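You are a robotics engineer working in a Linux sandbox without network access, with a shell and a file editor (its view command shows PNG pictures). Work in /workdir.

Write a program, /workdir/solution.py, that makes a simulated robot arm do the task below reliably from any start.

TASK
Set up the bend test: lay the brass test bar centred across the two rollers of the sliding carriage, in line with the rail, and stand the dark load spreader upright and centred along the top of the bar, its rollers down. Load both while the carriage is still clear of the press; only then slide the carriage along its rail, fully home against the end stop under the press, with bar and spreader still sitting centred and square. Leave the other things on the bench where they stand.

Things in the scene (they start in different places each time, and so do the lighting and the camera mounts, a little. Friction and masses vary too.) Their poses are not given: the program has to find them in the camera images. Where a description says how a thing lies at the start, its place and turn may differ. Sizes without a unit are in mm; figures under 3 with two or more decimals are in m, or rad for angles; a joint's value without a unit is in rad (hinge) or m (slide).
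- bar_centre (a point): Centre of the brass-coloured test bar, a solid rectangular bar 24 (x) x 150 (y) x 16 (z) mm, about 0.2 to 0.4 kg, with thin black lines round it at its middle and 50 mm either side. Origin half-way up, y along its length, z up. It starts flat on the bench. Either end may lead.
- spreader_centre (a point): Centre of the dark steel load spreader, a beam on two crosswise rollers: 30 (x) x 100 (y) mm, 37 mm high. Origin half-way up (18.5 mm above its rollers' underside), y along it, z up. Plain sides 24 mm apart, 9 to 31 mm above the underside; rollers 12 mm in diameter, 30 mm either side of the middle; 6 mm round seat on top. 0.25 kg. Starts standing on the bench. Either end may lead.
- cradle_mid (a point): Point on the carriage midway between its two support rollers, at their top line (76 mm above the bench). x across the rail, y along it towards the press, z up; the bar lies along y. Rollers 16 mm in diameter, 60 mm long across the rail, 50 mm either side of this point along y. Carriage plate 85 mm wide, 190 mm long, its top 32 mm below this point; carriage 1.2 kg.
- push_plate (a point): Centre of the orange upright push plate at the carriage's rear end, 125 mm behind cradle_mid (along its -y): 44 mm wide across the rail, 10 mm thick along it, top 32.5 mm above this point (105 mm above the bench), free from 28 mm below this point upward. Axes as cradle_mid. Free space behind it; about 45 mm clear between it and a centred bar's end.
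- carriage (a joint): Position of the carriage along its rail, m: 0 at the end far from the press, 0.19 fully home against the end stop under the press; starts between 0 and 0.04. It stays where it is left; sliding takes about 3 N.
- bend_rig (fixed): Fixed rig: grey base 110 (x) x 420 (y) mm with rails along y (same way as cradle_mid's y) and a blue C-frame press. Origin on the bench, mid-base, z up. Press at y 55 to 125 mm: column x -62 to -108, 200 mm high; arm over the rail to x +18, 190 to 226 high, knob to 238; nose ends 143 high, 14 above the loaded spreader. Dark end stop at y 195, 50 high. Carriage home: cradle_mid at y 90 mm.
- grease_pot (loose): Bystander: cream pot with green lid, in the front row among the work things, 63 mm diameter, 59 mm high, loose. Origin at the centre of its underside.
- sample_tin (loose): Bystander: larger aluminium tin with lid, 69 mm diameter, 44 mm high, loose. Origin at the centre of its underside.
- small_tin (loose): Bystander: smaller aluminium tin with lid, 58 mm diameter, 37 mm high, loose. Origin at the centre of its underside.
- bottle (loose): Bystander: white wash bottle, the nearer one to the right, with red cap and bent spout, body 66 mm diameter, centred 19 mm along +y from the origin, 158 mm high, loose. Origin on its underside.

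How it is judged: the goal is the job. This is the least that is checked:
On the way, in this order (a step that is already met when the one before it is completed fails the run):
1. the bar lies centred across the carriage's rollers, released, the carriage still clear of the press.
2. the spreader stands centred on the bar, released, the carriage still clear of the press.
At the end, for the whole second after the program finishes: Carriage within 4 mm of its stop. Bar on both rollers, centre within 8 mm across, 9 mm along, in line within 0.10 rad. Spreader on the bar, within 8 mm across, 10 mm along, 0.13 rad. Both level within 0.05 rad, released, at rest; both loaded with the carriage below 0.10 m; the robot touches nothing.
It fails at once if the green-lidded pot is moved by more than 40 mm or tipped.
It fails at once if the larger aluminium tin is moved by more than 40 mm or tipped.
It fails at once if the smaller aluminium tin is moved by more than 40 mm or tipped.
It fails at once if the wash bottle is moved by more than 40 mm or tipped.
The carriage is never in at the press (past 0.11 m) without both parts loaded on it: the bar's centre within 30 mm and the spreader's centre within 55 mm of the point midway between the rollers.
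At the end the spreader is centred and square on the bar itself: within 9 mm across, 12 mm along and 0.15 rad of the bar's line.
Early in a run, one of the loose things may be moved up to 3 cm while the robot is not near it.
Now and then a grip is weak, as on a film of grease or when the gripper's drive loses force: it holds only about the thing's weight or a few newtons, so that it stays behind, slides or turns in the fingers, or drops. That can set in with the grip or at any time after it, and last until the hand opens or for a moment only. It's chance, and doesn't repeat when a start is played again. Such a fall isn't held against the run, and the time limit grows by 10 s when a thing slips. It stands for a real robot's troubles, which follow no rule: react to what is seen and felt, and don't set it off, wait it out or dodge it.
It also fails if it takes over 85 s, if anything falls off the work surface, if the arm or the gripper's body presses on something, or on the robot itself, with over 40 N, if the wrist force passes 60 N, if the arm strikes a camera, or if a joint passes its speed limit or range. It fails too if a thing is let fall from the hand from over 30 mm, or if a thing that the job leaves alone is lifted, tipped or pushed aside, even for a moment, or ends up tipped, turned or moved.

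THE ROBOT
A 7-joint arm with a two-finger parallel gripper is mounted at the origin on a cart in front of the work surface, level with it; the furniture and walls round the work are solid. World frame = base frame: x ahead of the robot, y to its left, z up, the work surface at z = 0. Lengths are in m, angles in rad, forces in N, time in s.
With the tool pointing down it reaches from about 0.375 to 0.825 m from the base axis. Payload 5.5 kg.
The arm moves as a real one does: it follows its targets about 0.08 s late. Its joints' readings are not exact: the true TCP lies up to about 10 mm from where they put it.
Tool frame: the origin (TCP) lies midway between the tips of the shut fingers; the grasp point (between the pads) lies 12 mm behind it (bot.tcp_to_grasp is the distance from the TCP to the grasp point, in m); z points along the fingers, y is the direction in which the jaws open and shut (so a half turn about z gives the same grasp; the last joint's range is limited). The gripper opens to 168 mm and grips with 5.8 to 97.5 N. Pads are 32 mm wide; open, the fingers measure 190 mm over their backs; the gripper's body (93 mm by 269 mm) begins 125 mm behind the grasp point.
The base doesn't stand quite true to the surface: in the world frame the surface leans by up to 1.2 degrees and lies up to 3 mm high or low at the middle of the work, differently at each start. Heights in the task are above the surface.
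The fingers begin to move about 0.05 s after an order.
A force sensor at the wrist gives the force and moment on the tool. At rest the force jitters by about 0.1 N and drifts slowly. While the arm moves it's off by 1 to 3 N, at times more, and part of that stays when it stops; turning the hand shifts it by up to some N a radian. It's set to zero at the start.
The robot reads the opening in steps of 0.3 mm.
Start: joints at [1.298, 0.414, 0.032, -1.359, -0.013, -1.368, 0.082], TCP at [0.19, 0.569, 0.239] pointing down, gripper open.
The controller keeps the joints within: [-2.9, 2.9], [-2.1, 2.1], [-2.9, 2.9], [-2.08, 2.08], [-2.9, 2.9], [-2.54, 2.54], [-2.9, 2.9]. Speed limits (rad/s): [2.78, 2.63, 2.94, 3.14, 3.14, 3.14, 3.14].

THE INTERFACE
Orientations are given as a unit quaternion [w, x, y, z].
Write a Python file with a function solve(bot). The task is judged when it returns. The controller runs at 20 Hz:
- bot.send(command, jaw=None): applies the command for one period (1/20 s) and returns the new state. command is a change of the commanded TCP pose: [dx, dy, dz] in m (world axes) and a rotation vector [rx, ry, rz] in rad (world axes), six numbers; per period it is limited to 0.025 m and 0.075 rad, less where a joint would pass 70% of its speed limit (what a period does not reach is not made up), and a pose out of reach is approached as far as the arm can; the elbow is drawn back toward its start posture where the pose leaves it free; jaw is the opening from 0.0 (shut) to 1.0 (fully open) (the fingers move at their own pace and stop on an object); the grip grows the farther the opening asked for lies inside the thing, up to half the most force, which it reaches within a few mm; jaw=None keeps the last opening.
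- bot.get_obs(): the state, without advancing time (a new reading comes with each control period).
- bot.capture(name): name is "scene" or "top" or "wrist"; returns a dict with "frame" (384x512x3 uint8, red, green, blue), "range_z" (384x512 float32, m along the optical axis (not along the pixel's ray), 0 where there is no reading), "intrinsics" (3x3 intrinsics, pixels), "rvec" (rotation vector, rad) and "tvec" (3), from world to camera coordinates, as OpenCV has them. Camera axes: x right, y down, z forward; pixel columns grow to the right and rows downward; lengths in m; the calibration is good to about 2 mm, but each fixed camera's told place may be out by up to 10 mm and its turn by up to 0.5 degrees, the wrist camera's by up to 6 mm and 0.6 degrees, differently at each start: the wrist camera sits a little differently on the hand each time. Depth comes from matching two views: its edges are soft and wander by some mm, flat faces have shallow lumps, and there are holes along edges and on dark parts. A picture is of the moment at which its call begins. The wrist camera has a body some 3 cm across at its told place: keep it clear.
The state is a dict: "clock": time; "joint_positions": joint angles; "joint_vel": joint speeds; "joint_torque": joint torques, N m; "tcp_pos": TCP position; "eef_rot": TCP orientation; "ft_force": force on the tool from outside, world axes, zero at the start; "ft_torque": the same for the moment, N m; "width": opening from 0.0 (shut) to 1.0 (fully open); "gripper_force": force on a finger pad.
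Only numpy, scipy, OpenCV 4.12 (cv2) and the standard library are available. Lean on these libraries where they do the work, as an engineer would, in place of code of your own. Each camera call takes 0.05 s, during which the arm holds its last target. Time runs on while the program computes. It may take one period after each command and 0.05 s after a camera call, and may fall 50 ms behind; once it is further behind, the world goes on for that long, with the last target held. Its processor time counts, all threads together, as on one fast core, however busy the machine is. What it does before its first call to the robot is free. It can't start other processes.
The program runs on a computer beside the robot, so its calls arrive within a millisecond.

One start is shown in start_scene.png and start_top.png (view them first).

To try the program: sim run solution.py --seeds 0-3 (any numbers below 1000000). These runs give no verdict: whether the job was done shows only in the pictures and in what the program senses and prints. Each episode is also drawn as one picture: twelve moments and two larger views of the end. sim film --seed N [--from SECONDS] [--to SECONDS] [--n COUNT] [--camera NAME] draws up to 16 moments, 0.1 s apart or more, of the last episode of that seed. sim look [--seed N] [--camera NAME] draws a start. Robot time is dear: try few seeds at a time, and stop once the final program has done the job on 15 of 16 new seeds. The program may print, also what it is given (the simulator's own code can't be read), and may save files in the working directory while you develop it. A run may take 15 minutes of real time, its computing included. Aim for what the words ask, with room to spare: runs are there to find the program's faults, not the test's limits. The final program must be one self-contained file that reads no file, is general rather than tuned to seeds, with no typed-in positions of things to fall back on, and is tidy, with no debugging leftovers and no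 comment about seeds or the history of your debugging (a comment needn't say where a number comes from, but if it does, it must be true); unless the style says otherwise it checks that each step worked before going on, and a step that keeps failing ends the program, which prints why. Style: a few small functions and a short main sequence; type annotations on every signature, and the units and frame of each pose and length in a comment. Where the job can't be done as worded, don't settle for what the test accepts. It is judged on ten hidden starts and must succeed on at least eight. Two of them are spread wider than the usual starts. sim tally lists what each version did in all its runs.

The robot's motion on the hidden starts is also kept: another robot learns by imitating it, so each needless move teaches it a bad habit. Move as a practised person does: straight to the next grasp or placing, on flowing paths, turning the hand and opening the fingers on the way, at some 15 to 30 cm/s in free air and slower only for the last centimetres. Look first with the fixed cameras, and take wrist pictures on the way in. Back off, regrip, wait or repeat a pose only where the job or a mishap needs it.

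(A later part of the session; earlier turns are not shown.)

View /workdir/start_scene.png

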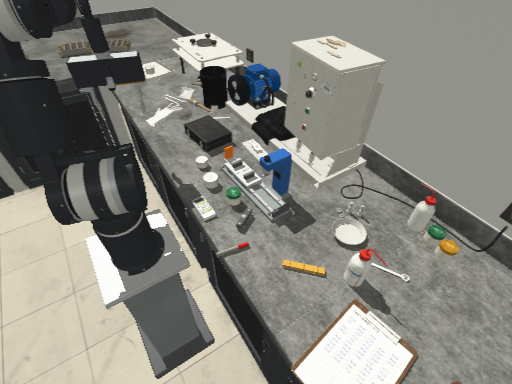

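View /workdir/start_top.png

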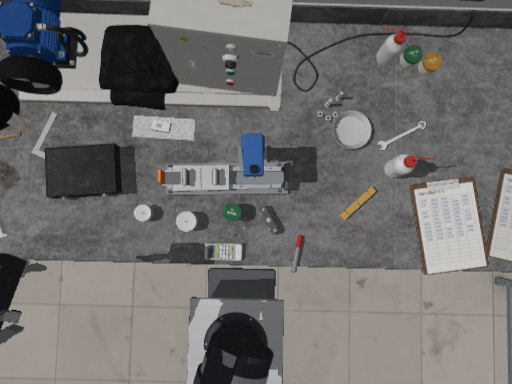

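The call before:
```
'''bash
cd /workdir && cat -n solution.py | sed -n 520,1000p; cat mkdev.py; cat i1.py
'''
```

```text
   520	        face = xz[abs(up) < 0.0025]
   521	    along = np.sort(along[abs(up) < 0.0025])
   522	    along = np.r_[along[along > np.median(along)], np.inf]
   523	    end = along[np.argmax(np.diff(along) > (0.006 if part is BAR else 0.022))]  # past the seat
   524	    return line @ at(end - part.length / 2, 0, -part.top)
   525	
   526	
   527	# ---------------------------------------------------------------- the bench as last seen
   528	
   529	def cells_of(points: Array) -> Array:
   530	    """Flat indices into the height map for points (m, bench)."""
   531	    return np.ravel_multi_index([((points[..., i] - MAP_LOW[i]) / CELL).astype(int) for i in (0, 1)],
   532	                                MAP_CELLS, mode="clip")
   533	
   534	
   535	def height_map(points: Array, noise: float) -> Array:
   536	    """The greatest height (m) of points (n x 3, bench) in each cell: 0 under `noise`, -1 if none."""
   537	    heights = np.full(MAP_CELLS, -1, np.float32)
   538	    np.maximum.at(heights.ravel(), cells_of(points), points[:, 2].astype(np.float32))
   539	    heights = np.where(heights > -1, heights, cv2.dilate(heights, np.ones((2, 2))))
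   540	    return np.where((heights > -1) & (heights < noise), 0, heights)
   541	
   542	
   543	class Scene:
   544	    """Where things stand, kept in the top camera's bench frame.
   545	
   546	    `bench` places that frame in the world. Wrist pictures renew it, so it is true near the hand.
   547	    """
   548	
   549	    def __init__(self, arm: Arm) -> None:
   550	        self.arm, self.mount = arm, mount_error(arm)
   551	        self.shift = np.zeros(3)  # m, from the top camera's bench frame to the wrist camera's
   552	        self.heights = self.bare = np.zeros(MAP_CELLS, np.float32)  # m above the bench
   553	        self.top_bench = at()
   554	        for _ in range(TRIES):
   555	            view = self.survey()
   556	            rig, self.parts = search_rig(view), {part: search_part(view, part) for part in (BAR, SPREADER)}
   557	            missing = ["rig"] * (rig is None) + [p.name for p, found in self.parts.items() if found is None]
   558	            if not missing:
   559	                break
   560	        else:
   561	            raise Failure(f"the {missing[0]} is not to be seen")
   562	        self.bench = self.top_bench = view.bench
   563	        self.cradle, self.travel = rig
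   564	        self.bare = self.without(BAR).clip(max=self.without(SPREADER))  # the map less the two parts
   565	
   566	    def survey(self) -> View:
   567	        """Take a top picture and renew the map from it."""
   568	        view = take_view(self.arm, "top", self.mount, self.top_bench)
   569	        new = height_map(np.vstack([on_bench(view.points), spout_points(view)]), 0.007)
   570	        self.heights = np.where(new >= 0, new, self.heights)
   571	        return view
   572	
   573	    def glance(self, part: Part) -> None:
   574	        """Renew the map, and the part's place if it shows, from the top camera."""
   575	        found = locate(self.survey(), part.outline, self.parts[part], wrong=0.2)
   576	        if found is not None:
   577	            self.parts[part] = found
   578	
   579	    def look(self, loaded: bool = False) -> View:
   580	        """Take a wrist picture."""
   581	        return take_view(self.arm, "wrist", self.mount, self.bench, loaded)
   582	
   583	    def wrist_map(self, view: View) -> Array:
   584	        """The height map (m) as a wrist view alone gives it."""
   585	        return height_map(on_bench(view.points[::2, ::2]) - self.shift, 0.0045)
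   586	
   587	    def adopt(self, view: View) -> None:
   588	        """Place the bench frame by a wrist view, and renew the map from it.
   589	
   590	        Tall things are never lowered, since the camera may be looking in under them.
   591	        """
   592	        self.bench, new = view.bench @ at(*self.shift), self.wrist_map(view)
   593	        renew = (new >= 0) & ((self.heights < 0.07) | (new > self.heights))
   594	        self.heights = np.where(renew, new, self.heights)
   595	
   596	    def register(self, view: View) -> None:
   597	        """Line the map up on whatever a wrist view shows standing around the parts."""
   598	        slack, seen = 6, self.wrist_map(view)  # cells, m
   599	        j, i, columns, rows = cv2.boundingRect((seen >= 0).view(np.uint8))
   600	        seen = seen[i:i + rows, j:j + columns]
   601	        known = np.pad(self.bare, slack)[i:i + rows + 2 * slack, j:j + columns + 2 * slack]
   602	        misfit = cv2.matchTemplate(known.clip(0, 0.045), seen.clip(0, 0.045), cv2.TM_SQDIFF,
   603	                                   mask=(seen >= 0).astype(np.float32))
   604	        moves = grid(*[np.arange(-slack, slack + 1)] * 2)
   605	        self.shift[:2] -= CELL * moves[np.argmin(misfit.ravel() + 0.001 * (moves ** 2).sum(1))]
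   606	
   607	    def find_cradle(self, view: View) -> None:
   608	        """Line the map up on the carriage as a wrist view shows it."""
   609	        found = locate(view, CARRIAGE, at(*self.shift) @ self.cradle)
   610	        if found is None:
   611	            raise Mishap("the carriage is not where it was")
   612	        self.shift = found[:3, 3] - self.cradle[:3, 3]
   613	        self.cradle = at(*-self.shift) @ found
   614	        self.adopt(view)
   615	
   616	    def find_part(self, view: View, part: Part, near: Frame) -> None:
   617	        """Find a part in a wrist view: by its outline if it lies level near a frame (bench)."""
   618	        found = locate(view, part.outline, at(*self.shift) @ near) if tilt_of(near) < 0.02 else None
   619	        if found is not None:
   620	            self.parts[part] = at(*-self.shift) @ found
   621	        elif not self.find_fallen(view, part, self.shift):
   622	            raise Mishap(f"the {part.name} is not where it should be")
   623	
   624	    def find_fallen(self, view: View, part: Part, shift: Array) -> bool:
   625	        """Look all over a view, offset from the map by `shift` (m), for a part in any attitude."""
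   626	        points = np.nan_to_num(view.points - shift)
   627	        below = 0 if part is BAR else cv2.dilate(self.bare, np.ones((5, 5))).take(cells_of(points))
   628	        mask = colour_of(view, part) & (points[..., 2] > below + 0.009) & (points[..., 2] < 0.17)
   629	        patches = [(patch, *extent(patch)[1:]) for patch in blobs(view, mask)]
   630	        fits = [fit_solid(patch, part) for patch, length, width in patches
   631	                if 0.6 < length / part.length < 1.2 and 0.012 < width < 0.045]
   632	        misfit, found = min(fits, key=lambda fit: fit[0], default=(np.inf, None))
   633	        if misfit < 0.003:
   634	            self.parts[part] = at(*-shift) @ square_up(found, part)
   635	        return misfit < 0.003
   636	
   637	    def without(self, part: Part, margin: float = 0.008) -> Array:
   638	        """The height map (m) with a part taken off it, and `margin` m around the part as well."""
   639	        half = np.array([part.length / 2 + margin, PART_WIDTH / 2 + margin, part.top + 0.008])
   640	        corners = apply(self.parts[part], grid([-1, 1], [-1, 1], [0, 1]) * half)
   641	        cells = np.array(np.unravel_index(cells_of(corners), MAP_CELLS), np.int32)[::-1].T
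   642	        mask = cv2.fillConvexPoly(np.zeros(MAP_CELLS, np.uint8), cv2.convexHull(cells.copy()), 1)
   643	        return np.where((mask > 0) & (self.heights < corners[:, 2].max() + 0.004), self.bare, self.heights)
   644	
   645	    def grown(self, walls: bool = True) -> list[Array]:
   646	        """The height map with everything on it widened by 0, 1, 2 ... 10 cells.
   647	
   648	        Walls are made endlessly high, or else left out.
   649	        """
   650	        wall = (self.heights > WALL).view(np.uint8)
   651	        away = cv2.dilate(wall, np.ones((7, 7))) == 0
   652	        maps = [self.heights + 9 * wall if walls else self.heights * away]
   653	        for i in range(10):
   654	            shape = cv2.MORPH_CROSS if i % 2 else cv2.MORPH_RECT
   655	            maps.append(cv2.dilate(maps[-1], cv2.getStructuringElement(shape, (3, 3))))
   656	        return maps
   657	
   658	    def headroom(self, hands: Frame, hull: Array, maps: list[Array]) -> Array:
   659	        """Least height (m) of a hull (hand frame) above each map, for each hand frame (world)."""
   660	        points = apply(np.linalg.inv(self.bench) @ hands, hull)
   661	        cells = cells_of(points)
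   662	        return np.array([(points[..., 2] - heights.take(cells)).min(-1) for heights in maps])
   663	
   664	
   665	# ---------------------------------------------------------------- planning
   666	
   667	def arc(start: Pose, goal: Pose, bow: float, turning: tuple[float, float]) -> Array:
   668	    """Hand poses (world) round the robot's base from start to goal.
   669	
   670	    The arc is drawn in by `bow` times its span; the hand turns between the shares `turning` of it.
   671	    """
   672	    u = np.linspace(0, 1, 36)
   673	    bearing = np.interp(u, [0, 1], [np.arctan2(p[1], p[0]) for p in (start, goal)])
   674	    radius = np.interp(u, [0, 1], [np.hypot(*p[:2]) for p in (start, goal)])
   675	    radius -= bow * np.linalg.norm(goal[:2] - start[:2]) * 4 * u * (1 - u)
   676	    poses = start + np.outer(np.interp(u, turning, [0, 1]), goal - start)
   677	    poses[:, 0], poses[:, 1] = radius * np.cos(bearing), radius * np.sin(bearing)
   678	    return poses
   679	
   680	
   681	def taut(heights: Array) -> Array:
   682	    """The heights (m) of a string pulled taut over evenly spaced heights."""
   683	    u = np.linspace(0, 1, len(heights))
   684	    ridge = np.sort(ConvexHull(np.c_[np.r_[u, 0, 1], np.r_[heights, -1, -1]]).vertices)[:-2]
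   685	    return np.interp(u, u[ridge], heights[ridge])
   686	
   687	
   688	def route(scene: Scene, goal: Pose, hull: Array, lift: float, drop: float) -> Path:
   689	    """The shortest clear way for a hull to a hand pose (world): `lift` m up, across, `drop` m down."""
   690	    start, maps, options = scene.arm.pose, scene.grown(walls=False)[-1:] + scene.grown()[0:7:2], []
   691	    drop = min(drop, max(start[2] - goal[2], 0.05) + np.linalg.norm(goal[:2] - start[:2]))
   692	    for turning in ((0, 0.9), (0, 0.55), (0.4, 0.9)):
   693	        for bow in (0, 0.06, 0.13, 0.22, -0.08, -0.16):
   694	            poses = arc(start, goal, bow, turning)
   695	            hands = frame(poses)
   696	            room, *walls = scene.headroom(hands, hull, maps)
   697	            z = poses[:, 2] + 0.03 - room
   698	            z[[0, -1]] = np.maximum(z[[0, -1]], [start[2] + lift, goal[2] + drop])
   699	            poses[:, 2] = taut(z)
   700	            close = np.array(walls) < -1  # within 0, 2, 4 and 6 cells of a wall
   701	            risk = ([3600 * (not close[0, 0]), 10, 2, 0.3] @ close.mean(1)
   702	                    + 30 * max(overreach(hands).max() + 0.02, 0))
   703	            options.append((risk, np.vstack([start, poses, goal])))
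   704	        risk, corners = min(options, key=lambda option: option[0] + run_of(option[1])[-1])
   705	        if risk < 0.1:
   706	            break
   707	    if risk >= 100:
   708	        raise Failure("the hand does not fit past the furniture")
   709	    return rounded(corners, 0.028)
   710	
   711	
   712	def tipped(scene: Scene, seat: Frame, ahead: float = 0) -> Frame:
   713	    """A seat (bench), rolled a little if the hand's body would come close to a wall there.
   714	
   715	    The same room is kept for `ahead` m farther along the seat's x axis.
   716	    """
   717	    wall = (scene.heights > WALL).view(np.uint8)
   718	    distance = CELL * cv2.distanceTransform(1 - wall, cv2.DIST_L2, 5)
   719	    sides = apply(seat, grid(np.linspace(-0.06, 0.06 + ahead, 40), [-0.1, 0.1], [0]))
   720	    lack = np.maximum(0.055 - distance.take(cells_of(sides)).reshape(-1, 2).min(0), 0)  # m, each side
   721	    roll = np.clip((lack[1] - lack[0]) / 0.15, -0.22, 0.22)
   722	    pivot = PART_WIDTH / 2  # a part let go on its edge settles flat about its middle
   723	    return seat @ at(z=pivot * (1 + abs(roll)), roll=roll) @ at(z=-pivot)
   724	
   725	
   726	def way_out(scene: Scene, part: Part) -> Array:
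   727	    """The slide (m, world) that frees a part from whatever stands hard against it; else zero."""
   728	    end = part.length / 2 + 0.01
   729	    rim = np.vstack([grid(np.linspace(-0.5, 0.5, 15) * part.length, [-0.022, 0.022], [0]),
   730	                     grid([-end, end], np.linspace(-0.015, 0.015, 7), [0])])
   731	    outward = np.sign(rim) * np.where(abs(rim[:, 1:2]) > 0.02, [0, 1, 0], [1, 0, 0])
   732	    points = apply(scene.parts[part], rim)
   733	    close = scene.heights.take(cells_of(points)) > points[:, 2] + 0.02
   734	    away = -np.sign(outward[close].sum(0))
   735	    return (scene.bench @ scene.parts[part])[:3, :3] @ away * 0.01
   736	
   737	
   738	def overreach(hands: Frame) -> Array:
   739	    """How far (m) the arm's wrist is outside the ring it can reach, for each hand frame (world)."""
   740	    return abs(np.linalg.norm(apply(hands, WRIST)[:, 0, :2], axis=1) - 0.6) - 0.22
   741	
   742	
   743	def awkwardness(scene: Scene, hands: Frame, maps: list[Array]) -> Array:
   744	    """A cost for each hand frame (world) from the body's lack of room and the arm's limits."""
   745	    wrists = apply(hands, WRIST)[:, 0]
   746	    twist = abs(wrap(pose_of(hands)[:, 3] - np.arctan2(wrists[:, 1], wrists[:, 0])))
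   747	    room = scene.headroom(hands, body_hull(), [maps[i] for i in (0, 1, 3, 5, 7)])
   748	    return (60 * (twist > 2.6) + np.clip(2000 * overreach(hands), 0, 100)
   749	            + np.array([BLOCKED, 40, 20, 4, 0.6]) @ (room < np.c_[[0, 0.004, 0.008, 0.012, 0.015]]))
   750	
   751	
   752	def grasps_on(part: Part) -> tuple[Frame, Array]:
   753	    """Hand frames (part frame) that hold a part by its sides, and a cost for being off centre."""
   754	    along, turn, lean = grid(np.array([0, 1, -1, 2, -2, 3, -3]) * part.length / 14, [0, np.pi],
   755	                             [0, 0.15, -0.15, 0.3, -0.3, 0.45, -0.45]).T
   756	    tips = part.tips + FINGER_HALF * abs(np.sin(lean))
   757	    return frame(np.c_[along, 0 * along, tips, turn, lean, 0 * along]), 60 * abs(along) + 2 * abs(lean)
   758	
   759	
   760	def plan_grasp(scene: Scene, part: Part, seat: Frame, before: Pose | None) -> tuple[Frame, float, float]:
   761	    """The hand's frame on the part (part frame), the opening (m) to come down with, and their cost.
   762	
   763	    Central and upright if there is room for that, both where the part lies and on its seat
   764	    (bench); otherwise shifted along the part or leaning. Once under way, the hand pose (world)
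   765	    aimed at `before` is favoured.
   766	    """
   767	    maps, (grasps, cost) = scene.grown(), grasps_on(part)
   768	    hands = scene.bench @ scene.parts[part] @ grasps
< truncated lines 250-251 >
...+ 3 * tilt_of(scene.parts[part] @ grasps)
   771	    cost += np.min([awkwardness(scene, s, maps).clip(0, 300) + 0.5 * abs(pose_of(s)[:, 3] - poses[:, 3])
   772	                    for s in (scene.bench @ seat @ at(yaw=half) @ grasps for half in (0, np.pi))], axis=0)
   773	    if before is None:
   774	        cost += 0.5 * abs(poses[:, 3] - scene.arm.pose[3])
   775	    else:
   776	        cost += 12 * np.linalg.norm(poses[:, 3:] - before[3:], axis=1)
   777	    costs = [cost + narrowness + np.array([BLOCKED, 10, 3, 0.6])
   778	             @ (scene.headroom(hands, finger_hull(opening), maps[:4]) < 0.001)
   779	             for opening, narrowness in zip(OPENINGS, (0, 0.5, 2))]
   780	    width, best = np.unravel_index(np.argmin(costs), np.shape(costs))
   781	    return grasps[best], OPENINGS[width], np.min(costs)
   782	
   783	
   784	def plan_seating(scene: Scene, seat: Frame, held: Frame, yaw: float) -> Pose:
   785	    """The hand pose (world), near `yaw`, that puts a held part (hand frame) on its seat (bench)."""
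   786	    hands = np.array([scene.bench @ seat @ at(yaw=half) @ np.linalg.inv(held) for half in (0, np.pi)])
   787	    poses = pose_of(hands)
   788	    return poses[np.argmin(awkwardness(scene, hands, scene.grown()) + 0.5 * abs(poses[:, 3] - yaw))]
   789	
   790	
   791	def retarget(scene: Scene, path: Path, goal: Pose, hull: Array) -> Path:
   792	    """What is left of a path, led to a new goal (world)."""
   793	    if run_of(np.array([path[-1, :6], goal]))[-1] < 0.06:
   794	        bent = bend(path, goal)
   795	        run = run_of(bent)
   796	        ahead = frame(sample(bent, run, np.linspace(0, run[-1] - 0.025, 25)))
   797	        if scene.headroom(ahead, hull, scene.grown()[1:2]).min() > 0:
   798	            return bent
   799	    return route(scene, goal, hull, 0, min(run_of(path)[-1], 0.12))
   800	
   801	
   802	# ---------------------------------------------------------------- the job
   803	
   804	def seat_of(scene: Scene, part: Part) -> Frame:
   805	    """Where the part belongs (bench)."""
   806	    return scene.cradle if part is BAR else scene.parts[BAR] @ at(z=BAR.top)
   807	
   808	
   809	def head_for(scene: Scene, part: Part, path: Path | None) -> Path:
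   810	    """A path, or the one under way led anew, to a likely grasp on a part not yet seen from close."""
   811	    scene.heights = known = scene.without(part)
   812	    scene.heights = scene.without(part, 0.04)  # if it has been moved, it is no obstacle to itself
   813	    before = None if path is None else path[-1, :6]
   814	    grasp, _, _ = plan_grasp(scene, part, tipped(scene, seat_of(scene, part)), before)
   815	    goal = pose_of(scene.bench @ scene.parts[part] @ grasp)
   816	    if path is None:
   817	        path = route(scene, goal, hand_hull(VIEWING), 0.15 * scene.arm.speed, 0.12)
   818	    else:
   819	        path = retarget(scene, path, goal, hand_hull(OPENINGS[-1]))
   820	    scene.heights = known
   821	    return path
   822	
   823	
   824	def sight(scene: Scene, part: Part) -> None:
   825	    """Renew the part's place, and the map around it, from a wrist picture."""
   826	    view = scene.look()
   827	    if not scene.shift.any():  # nothing has lined the two cameras up yet
   828	        scene.register(view)
   829	    scene.find_part(view, part, scene.parts[part])
   830	    scene.adopt(view)
   831	    scene.heights = scene.without(part)
   832	
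   833	
   834	def approach(scene: Scene, part: Part) -> Frame:
   835	    """Bring the open fingers round the part, looking on the way. Returns its frame in the hand."""
   836	    if tilt_of(scene.parts[part]) > 0.7:
   837	        raise Failure(f"the {part.name} has toppled over")
   838	    arm, path = scene.arm, head_for(scene, part, None)
   839	    if run_of(path)[-1] > 0.75:
   840	        path = arm.follow(path, 0.5, VIEWING)
   841	        scene.glance(part)
   842	        path = head_for(scene, part, path)
   843	    path = arm.follow(path, 0.125, VIEWING)
   844	    sight(scene, part)
   845	    grasp, opening, cost = plan_grasp(scene, part, tipped(scene, seat_of(scene, part)), path[-1, :6])
   846	    if cost >= BLOCKED or tilt_of(scene.parts[part]) > 0.7:
   847	        raise Mishap(f"the {part.name} cannot be grasped as it lies")
   848	    goal = pose_of(scene.bench @ scene.parts[part] @ grasp)
   849	    arm.follow(retarget(scene, path, goal, hand_hull(opening)), opening=opening)
   850	    return np.linalg.inv(grasp)
   851	
   852	
   853	def grip(scene: Scene, part: Part) -> None:
   854	    """Close the fingers on the part, and draw it clear of anything it stands against."""
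   855	    arm = scene.arm
   856	    arm.set_jaws(PART_WIDTH - 0.0005)  # lightly first, so that the part squares up unforced
   857	    arm.step(arm.pose + [0, 0, 0.001, 0, 0, 0], 0)  # easing up keeps it from being pressed down
   858	    arm.set_jaws(0)
   859	    if not arm.holding():
   860	        raise Mishap(f"the fingers missed the {part.name}")
   861	    if (slide := way_out(scene, part)).any():
   862	        clear = arm.pose + np.r_[slide + [0, 0, 0.002], 0, 0, 0]
   863	        arm.follow(rounded(np.array([arm.pose, clear]), 0.001))
   864	
   865	
   866	def check_hold(view: View, part: Part, before: Frame, slide: float, turn: float) -> Frame:
   867	    """The part's frame in the hand; a Mishap if it has sunk `slide` m or turned `turn` rad."""
   868	    held = held_frame(view, part)
   869	    moved = np.linalg.inv(before) @ held
   870	    if moved[2, 3] < -slide or tilt_of(moved) > turn:
   871	        raise Mishap(f"the {part.name} is slipping in the fingers")
   872	    return held
   873	
   874	
   875	def lift_off(scene: Scene, part: Part, held: Frame, path: Path) -> tuple[Frame, Path]:
   876	    """Start along a path and check the hold while still low. Returns `held` anew and the rest."""
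   877	    arm = scene.arm
   878	    path = arm.follow(path, run_of(path)[-1] - 0.035, until=lambda: arm.state["gripper_force"] < WEAK)
   879	    if arm.state["gripper_force"] < WEAK:
   880	        arm.halt()
   881	        raise Mishap(f"the grip on the {part.name} is weak")
   882	    return check_hold(scene.look(loaded=True), part, held, 0.005, 0.1), path
   883	
   884	
   885	def set_down(arm: Arm, path: Path, doubt: float) -> None:
   886	    """Follow a path down until the part's weight is taken, slowly for the last `doubt` m; let go."""
   887	    run = run_of(path)
   888	    path[:, 6] = np.clip(4.5 * (run[-1] - run - doubt + 0.003), TOUCH, FAST)
   889	    path = arm.follow(path, doubt + 0.008, until=lambda: not arm.holding())
   890	    if arm.holding():
   891	        arm.feel(path, np.array([0, 0, 1]), 2, until=lambda: not arm.holding())
   892	    arm.halt(OPENINGS[0])
   893	    arm.set_jaws(OPENINGS[0])
   894	
   895	
   896	def place(scene: Scene, part: Part, held: Frame) -> None:
   897	    """Carry a held part (hand frame) to its seat, correct by a wrist picture, and set it down."""
   898	    arm = scene.arm
   899	    underside = apply(held, grid(np.linspace(-0.5, 0.5, 7) * part.length, [-0.012, 0.012], [0]))
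   900	    hull = np.vstack([hand_hull(PART_WIDTH), underside])
   901	    goal = plan_seating(scene, tipped(scene, seat_of(scene, part)), held, arm.pose[3])
   902	    held, path = lift_off(scene, part, held, route(scene, goal, hull, 0.06, 0.085))
   903	    path = arm.follow(path, 0.08, until=lambda: not arm.holding())
   904	    if not arm.holding():
   905	        raise Mishap(f"the {part.name} has dropped")
   906	    view = scene.look(loaded=True)
   907	    held = check_hold(view, part, held, 0.02, 0.3)
   908	    scene.find_cradle(view)
   909	    goal = plan_seating(scene, tipped(scene, seat_of(scene, part)), held, goal[3])
   910	    set_down(arm, retarget(scene, path, goal - [0, 0, 0.003, 0, 0, 0], hull), 0.008)
   911	
   912	
   913	def is_seated(scene: Scene, part: Part) -> bool:
   914	    """On the way up from the part, see whether it sits centred, square and level."""
   915	    scene.arm.rise(0.045)
   916	    view = scene.look()
   917	    scene.find_cradle(view)
   918	    if part is SPREADER:
   919	        check_bar(scene, view)
   920	    seat = seat_of(scene, part)
   921	    scene.find_part(view, part, seat)
   922	    error = np.linalg.inv(seat) @ scene.parts[part]  # seat frame
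   923	    (along, across, up), yaw = error[:3, 3], wrap(pose_of(error)[3], np.pi)
   924	    print(f"{part.name}: {along * 1e3:.1f} mm along, {across * 1e3:.1f} mm across, {yaw:.3f} rad off")
   925	    return max(abs(along), abs(across), abs(up)) < 0.0045 and max(abs(yaw), tilt_of(error)) < 0.05
   926	
   927	
   928	def check_bar(scene: Scene, view: View) -> None:
   929	    """Stop if a wrist view shows that the bar has been knocked off centre under the spreader."""
   930	    cradle = at(*scene.shift) @ scene.cradle
   931	    bar = locate(view, BAR.outline, cradle)
   932	    if bar is not None and abs((np.linalg.inv(cradle) @ bar)[:2, 3]).max() > 0.009:
   933	        raise Failure("the bar has been knocked off centre")
   934	
   935	
   936	def put_back(scene: Scene, gripped: Pose) -> None:
   937	    """Set the held part down again at the hand pose (world) in which it was gripped."""
   938	    arm = scene.arm
   939	    if np.linalg.norm(arm.pose[:2] - gripped[:2]) > 0.01:
   940	        hanging = hand_hull(OPENINGS[0]) - [0, 0, 0.04]  # room for a part that hangs askew
   941	        set_down(arm, route(scene, gripped, hanging, 0.02, 0.06), 0.012)
   942	    elif arm.pose[2] - gripped[2] > 0.006:
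   943	        set_down(arm, rounded(np.array([arm.pose, gripped]), 0.01), 0.012)
   944	
   945	
   946	def recover(scene: Scene, part: Part, gripped: Pose | None) -> None:
   947	    """Put back a part that is still held, open, and rise until the part is found again."""
   948	    arm = scene.arm
   949	    arm.speed = 0.0
   950	    if gripped is not None and arm.holding():
   951	        put_back(scene, gripped)
   952	    if arm.opening() < OPENINGS[-1] - 0.003:
   953	        arm.set_jaws(OPENINGS[-1])
   954	    for height, opening in ((0.09, None), (0.3, 0.1)):  # m: the TCP's height (world) and the jaws
   955	        arm.rise(max(height - arm.pose[2], 0.03), opening)
   956	        if scene.find_fallen(scene.look(), part, scene.shift):
   957	            return
   958	    if not scene.find_fallen(scene.survey(), part, np.zeros(3)):
   959	        raise Failure(f"the {part.name} is lost")
   960	
   961	
   962	def load(scene: Scene, part: Part) -> None:
   963	    """Put a part on its seat, trying again after a mishap."""
   964	    for _ in range(TRIES):
   965	        gripped = None  # hand pose, world
   966	        try:
   967	            held = approach(scene, part)
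   968	            grip(scene, part)
   969	            gripped = scene.arm.pose
   970	            place(scene, part, held)
   971	            if is_seated(scene, part):
   972	                return
   973	        except Mishap as mishap:
   974	            print(mishap)
   975	            recover(scene, part, gripped)
   976	    raise Failure(f"the {part.name} could not be loaded in {TRIES} tries")
   977	
   978	
   979	def push_home(scene: Scene) -> None:
   980	    """Push the carriage to its end stop with the edge of the shut fingers, and withdraw."""
   981	    arm, gap, beyond = scene.arm, 0.014, 0.015  # m short of the plate at first, and past home at most
   982	    contact = tipped(scene, scene.cradle @ at(-PLATE_BACK - FINGER_HALF, 0, 0.008), scene.travel)  # bench
   983	    start = plan_seating(scene, contact @ at(-gap), at(), arm.pose[3])  # hand pose, world
   984	    rail = np.r_[(scene.bench @ contact)[:3, 0], 0, 0, 0]  # unit step along the rail, world
   985	    arm.follow(route(scene, start, hand_hull(0), 0.015, 0.06), opening=0)
   986	    home = gap + scene.travel  # m from the start
   987	    s = np.linspace(0, home + beyond, 200)
   988	    speed = np.interp(s, [gap + 0.006, gap + 0.03, home - 0.04, home - 0.006], [0.05, 0.15, 0.15, 0.015])
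   989	    path = arm.follow(np.c_[start + np.outer(s, rail), speed], beyond + 0.012)
   990	    met = arm.feel(path, -rail[:3], 6)
   991	    arm.halt()
   992	    past = (arm.hand()[:3, 3] - start[:3]) @ rail[:3] - home
   993	    back = arm.pose - 0.025 * rail
   994	    arm.follow(rounded(np.array([arm.pose, back, back + [0, 0, 0.06, 0, 0, 0]]), 0.01))
   995	    if not met or past < -0.008:
   996	        raise Failure("the carriage did not come up against its end stop")
   997	    print(f"carriage: home, {past * 1e3:+.1f} mm from where the stop was expected")
   998	
   999	
  1000	def solve(bot: Any) -> None:
import sys
s=open('solution.py').read()
s+='''

import pickle, time, os, traceback
_solve=solve
class Rec:
    def __init__(s,b): s.b=b;s.log=[];s.shots=[];s.tcp_to_grasp=b.tcp_to_grasp;s.jaw=1
    def get_obs(s): return s.b.get_obs()
    def send(s,c,jaw=None):
        if jaw is not None: s.jaw=jaw
        c,j=inject(s,c,s.jaw)
        o=s.b.send(c,j);s.log.append((np.array(c),s.jaw,o));return o
    def capture(s,n):
        o=s.b.get_obs();c=s.b.capture(n);s.shots.append((n,o,c));return c
def inject(s,c,j): return c,j
def _wrapf(name,show):
    f=globals()[name]
    def g(*a,**k):
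        r=f(*a,**k);print(f"  [{R.log[-1][2]['clock'] if R.log else 0:.2f}] {name}",show(a,r));return r
    globals()[name]=g
def _p(f):
    p=np.r_[f[:3,3]*1e3,Rotation.from_matrix(f[:3,:3]).as_euler("ZYX")];return "%.1f %.1f %.1f | %.3f %.3f %.3f"%tuple(p)
_wrapf('plan_grasp',lambda a,r:(a[1].name,_p(r[0]),r[1],round(float(r[2]),1),'shift',(a[0].shift[:2]*1e3).round(1).tolist()))
_wrapf('held_frame',lambda a,r:_p(r))
_wrapf('route',lambda a,r:(round(float(run_of(r)[-1]),2),round(float(r[:,2].max()),2)))
_wrapf('way_out',lambda a,r:r.round(3))
def solve(bot):
    global R
    R=Rec(bot)
    try: _solve(R)
    except Exception: traceback.print_exc(file=__import__('sys').stdout)
    print('mingrip',min([o['gripper_force'] for c,j,o in R.log if j==0 and 20<o['width']*168<24.5]+[99]));print('end',R.log[-1][2]['clock'] if R.log else 0)
    tag='r%d'%(time.time()*1000%1e9)
    print('log',tag)
    pickle.dump((R.log,R.shots),open(f'data/{tag}.pkl','wb'))
'''
if len(sys.argv)>1: s+=open(sys.argv[1]).read()
open('dev.py','w').write(s)

_rng=np.random.default_rng()
_st={'n':0,'held':0,'left':0,'which':1,'at':int(_rng.integers(14,42)),'prev':False}
def inject(s,c,j):
    g=bool(s.log) and s.log[-1][2]['gripper_force']>45 and j==0 and s.log[-1][2]['width']>.1
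    if g and not _st['prev'] and _st['left']==0: _st['n']+=1;_st['held']=0
    _st['prev']=g
    if g: _st['held']+=1
    if g and _st['n']==_st['which'] and _st['held']==_st['at']:
        _st['left']=3;print('INJECT drop',s.log[-1][2]['clock'],s.log[-1][2]['tcp_pos'].round(3))
    if _st['left']>0:
        _st['left']-=1;return c,(0.155 if j==0 else j)
    return c,j
```

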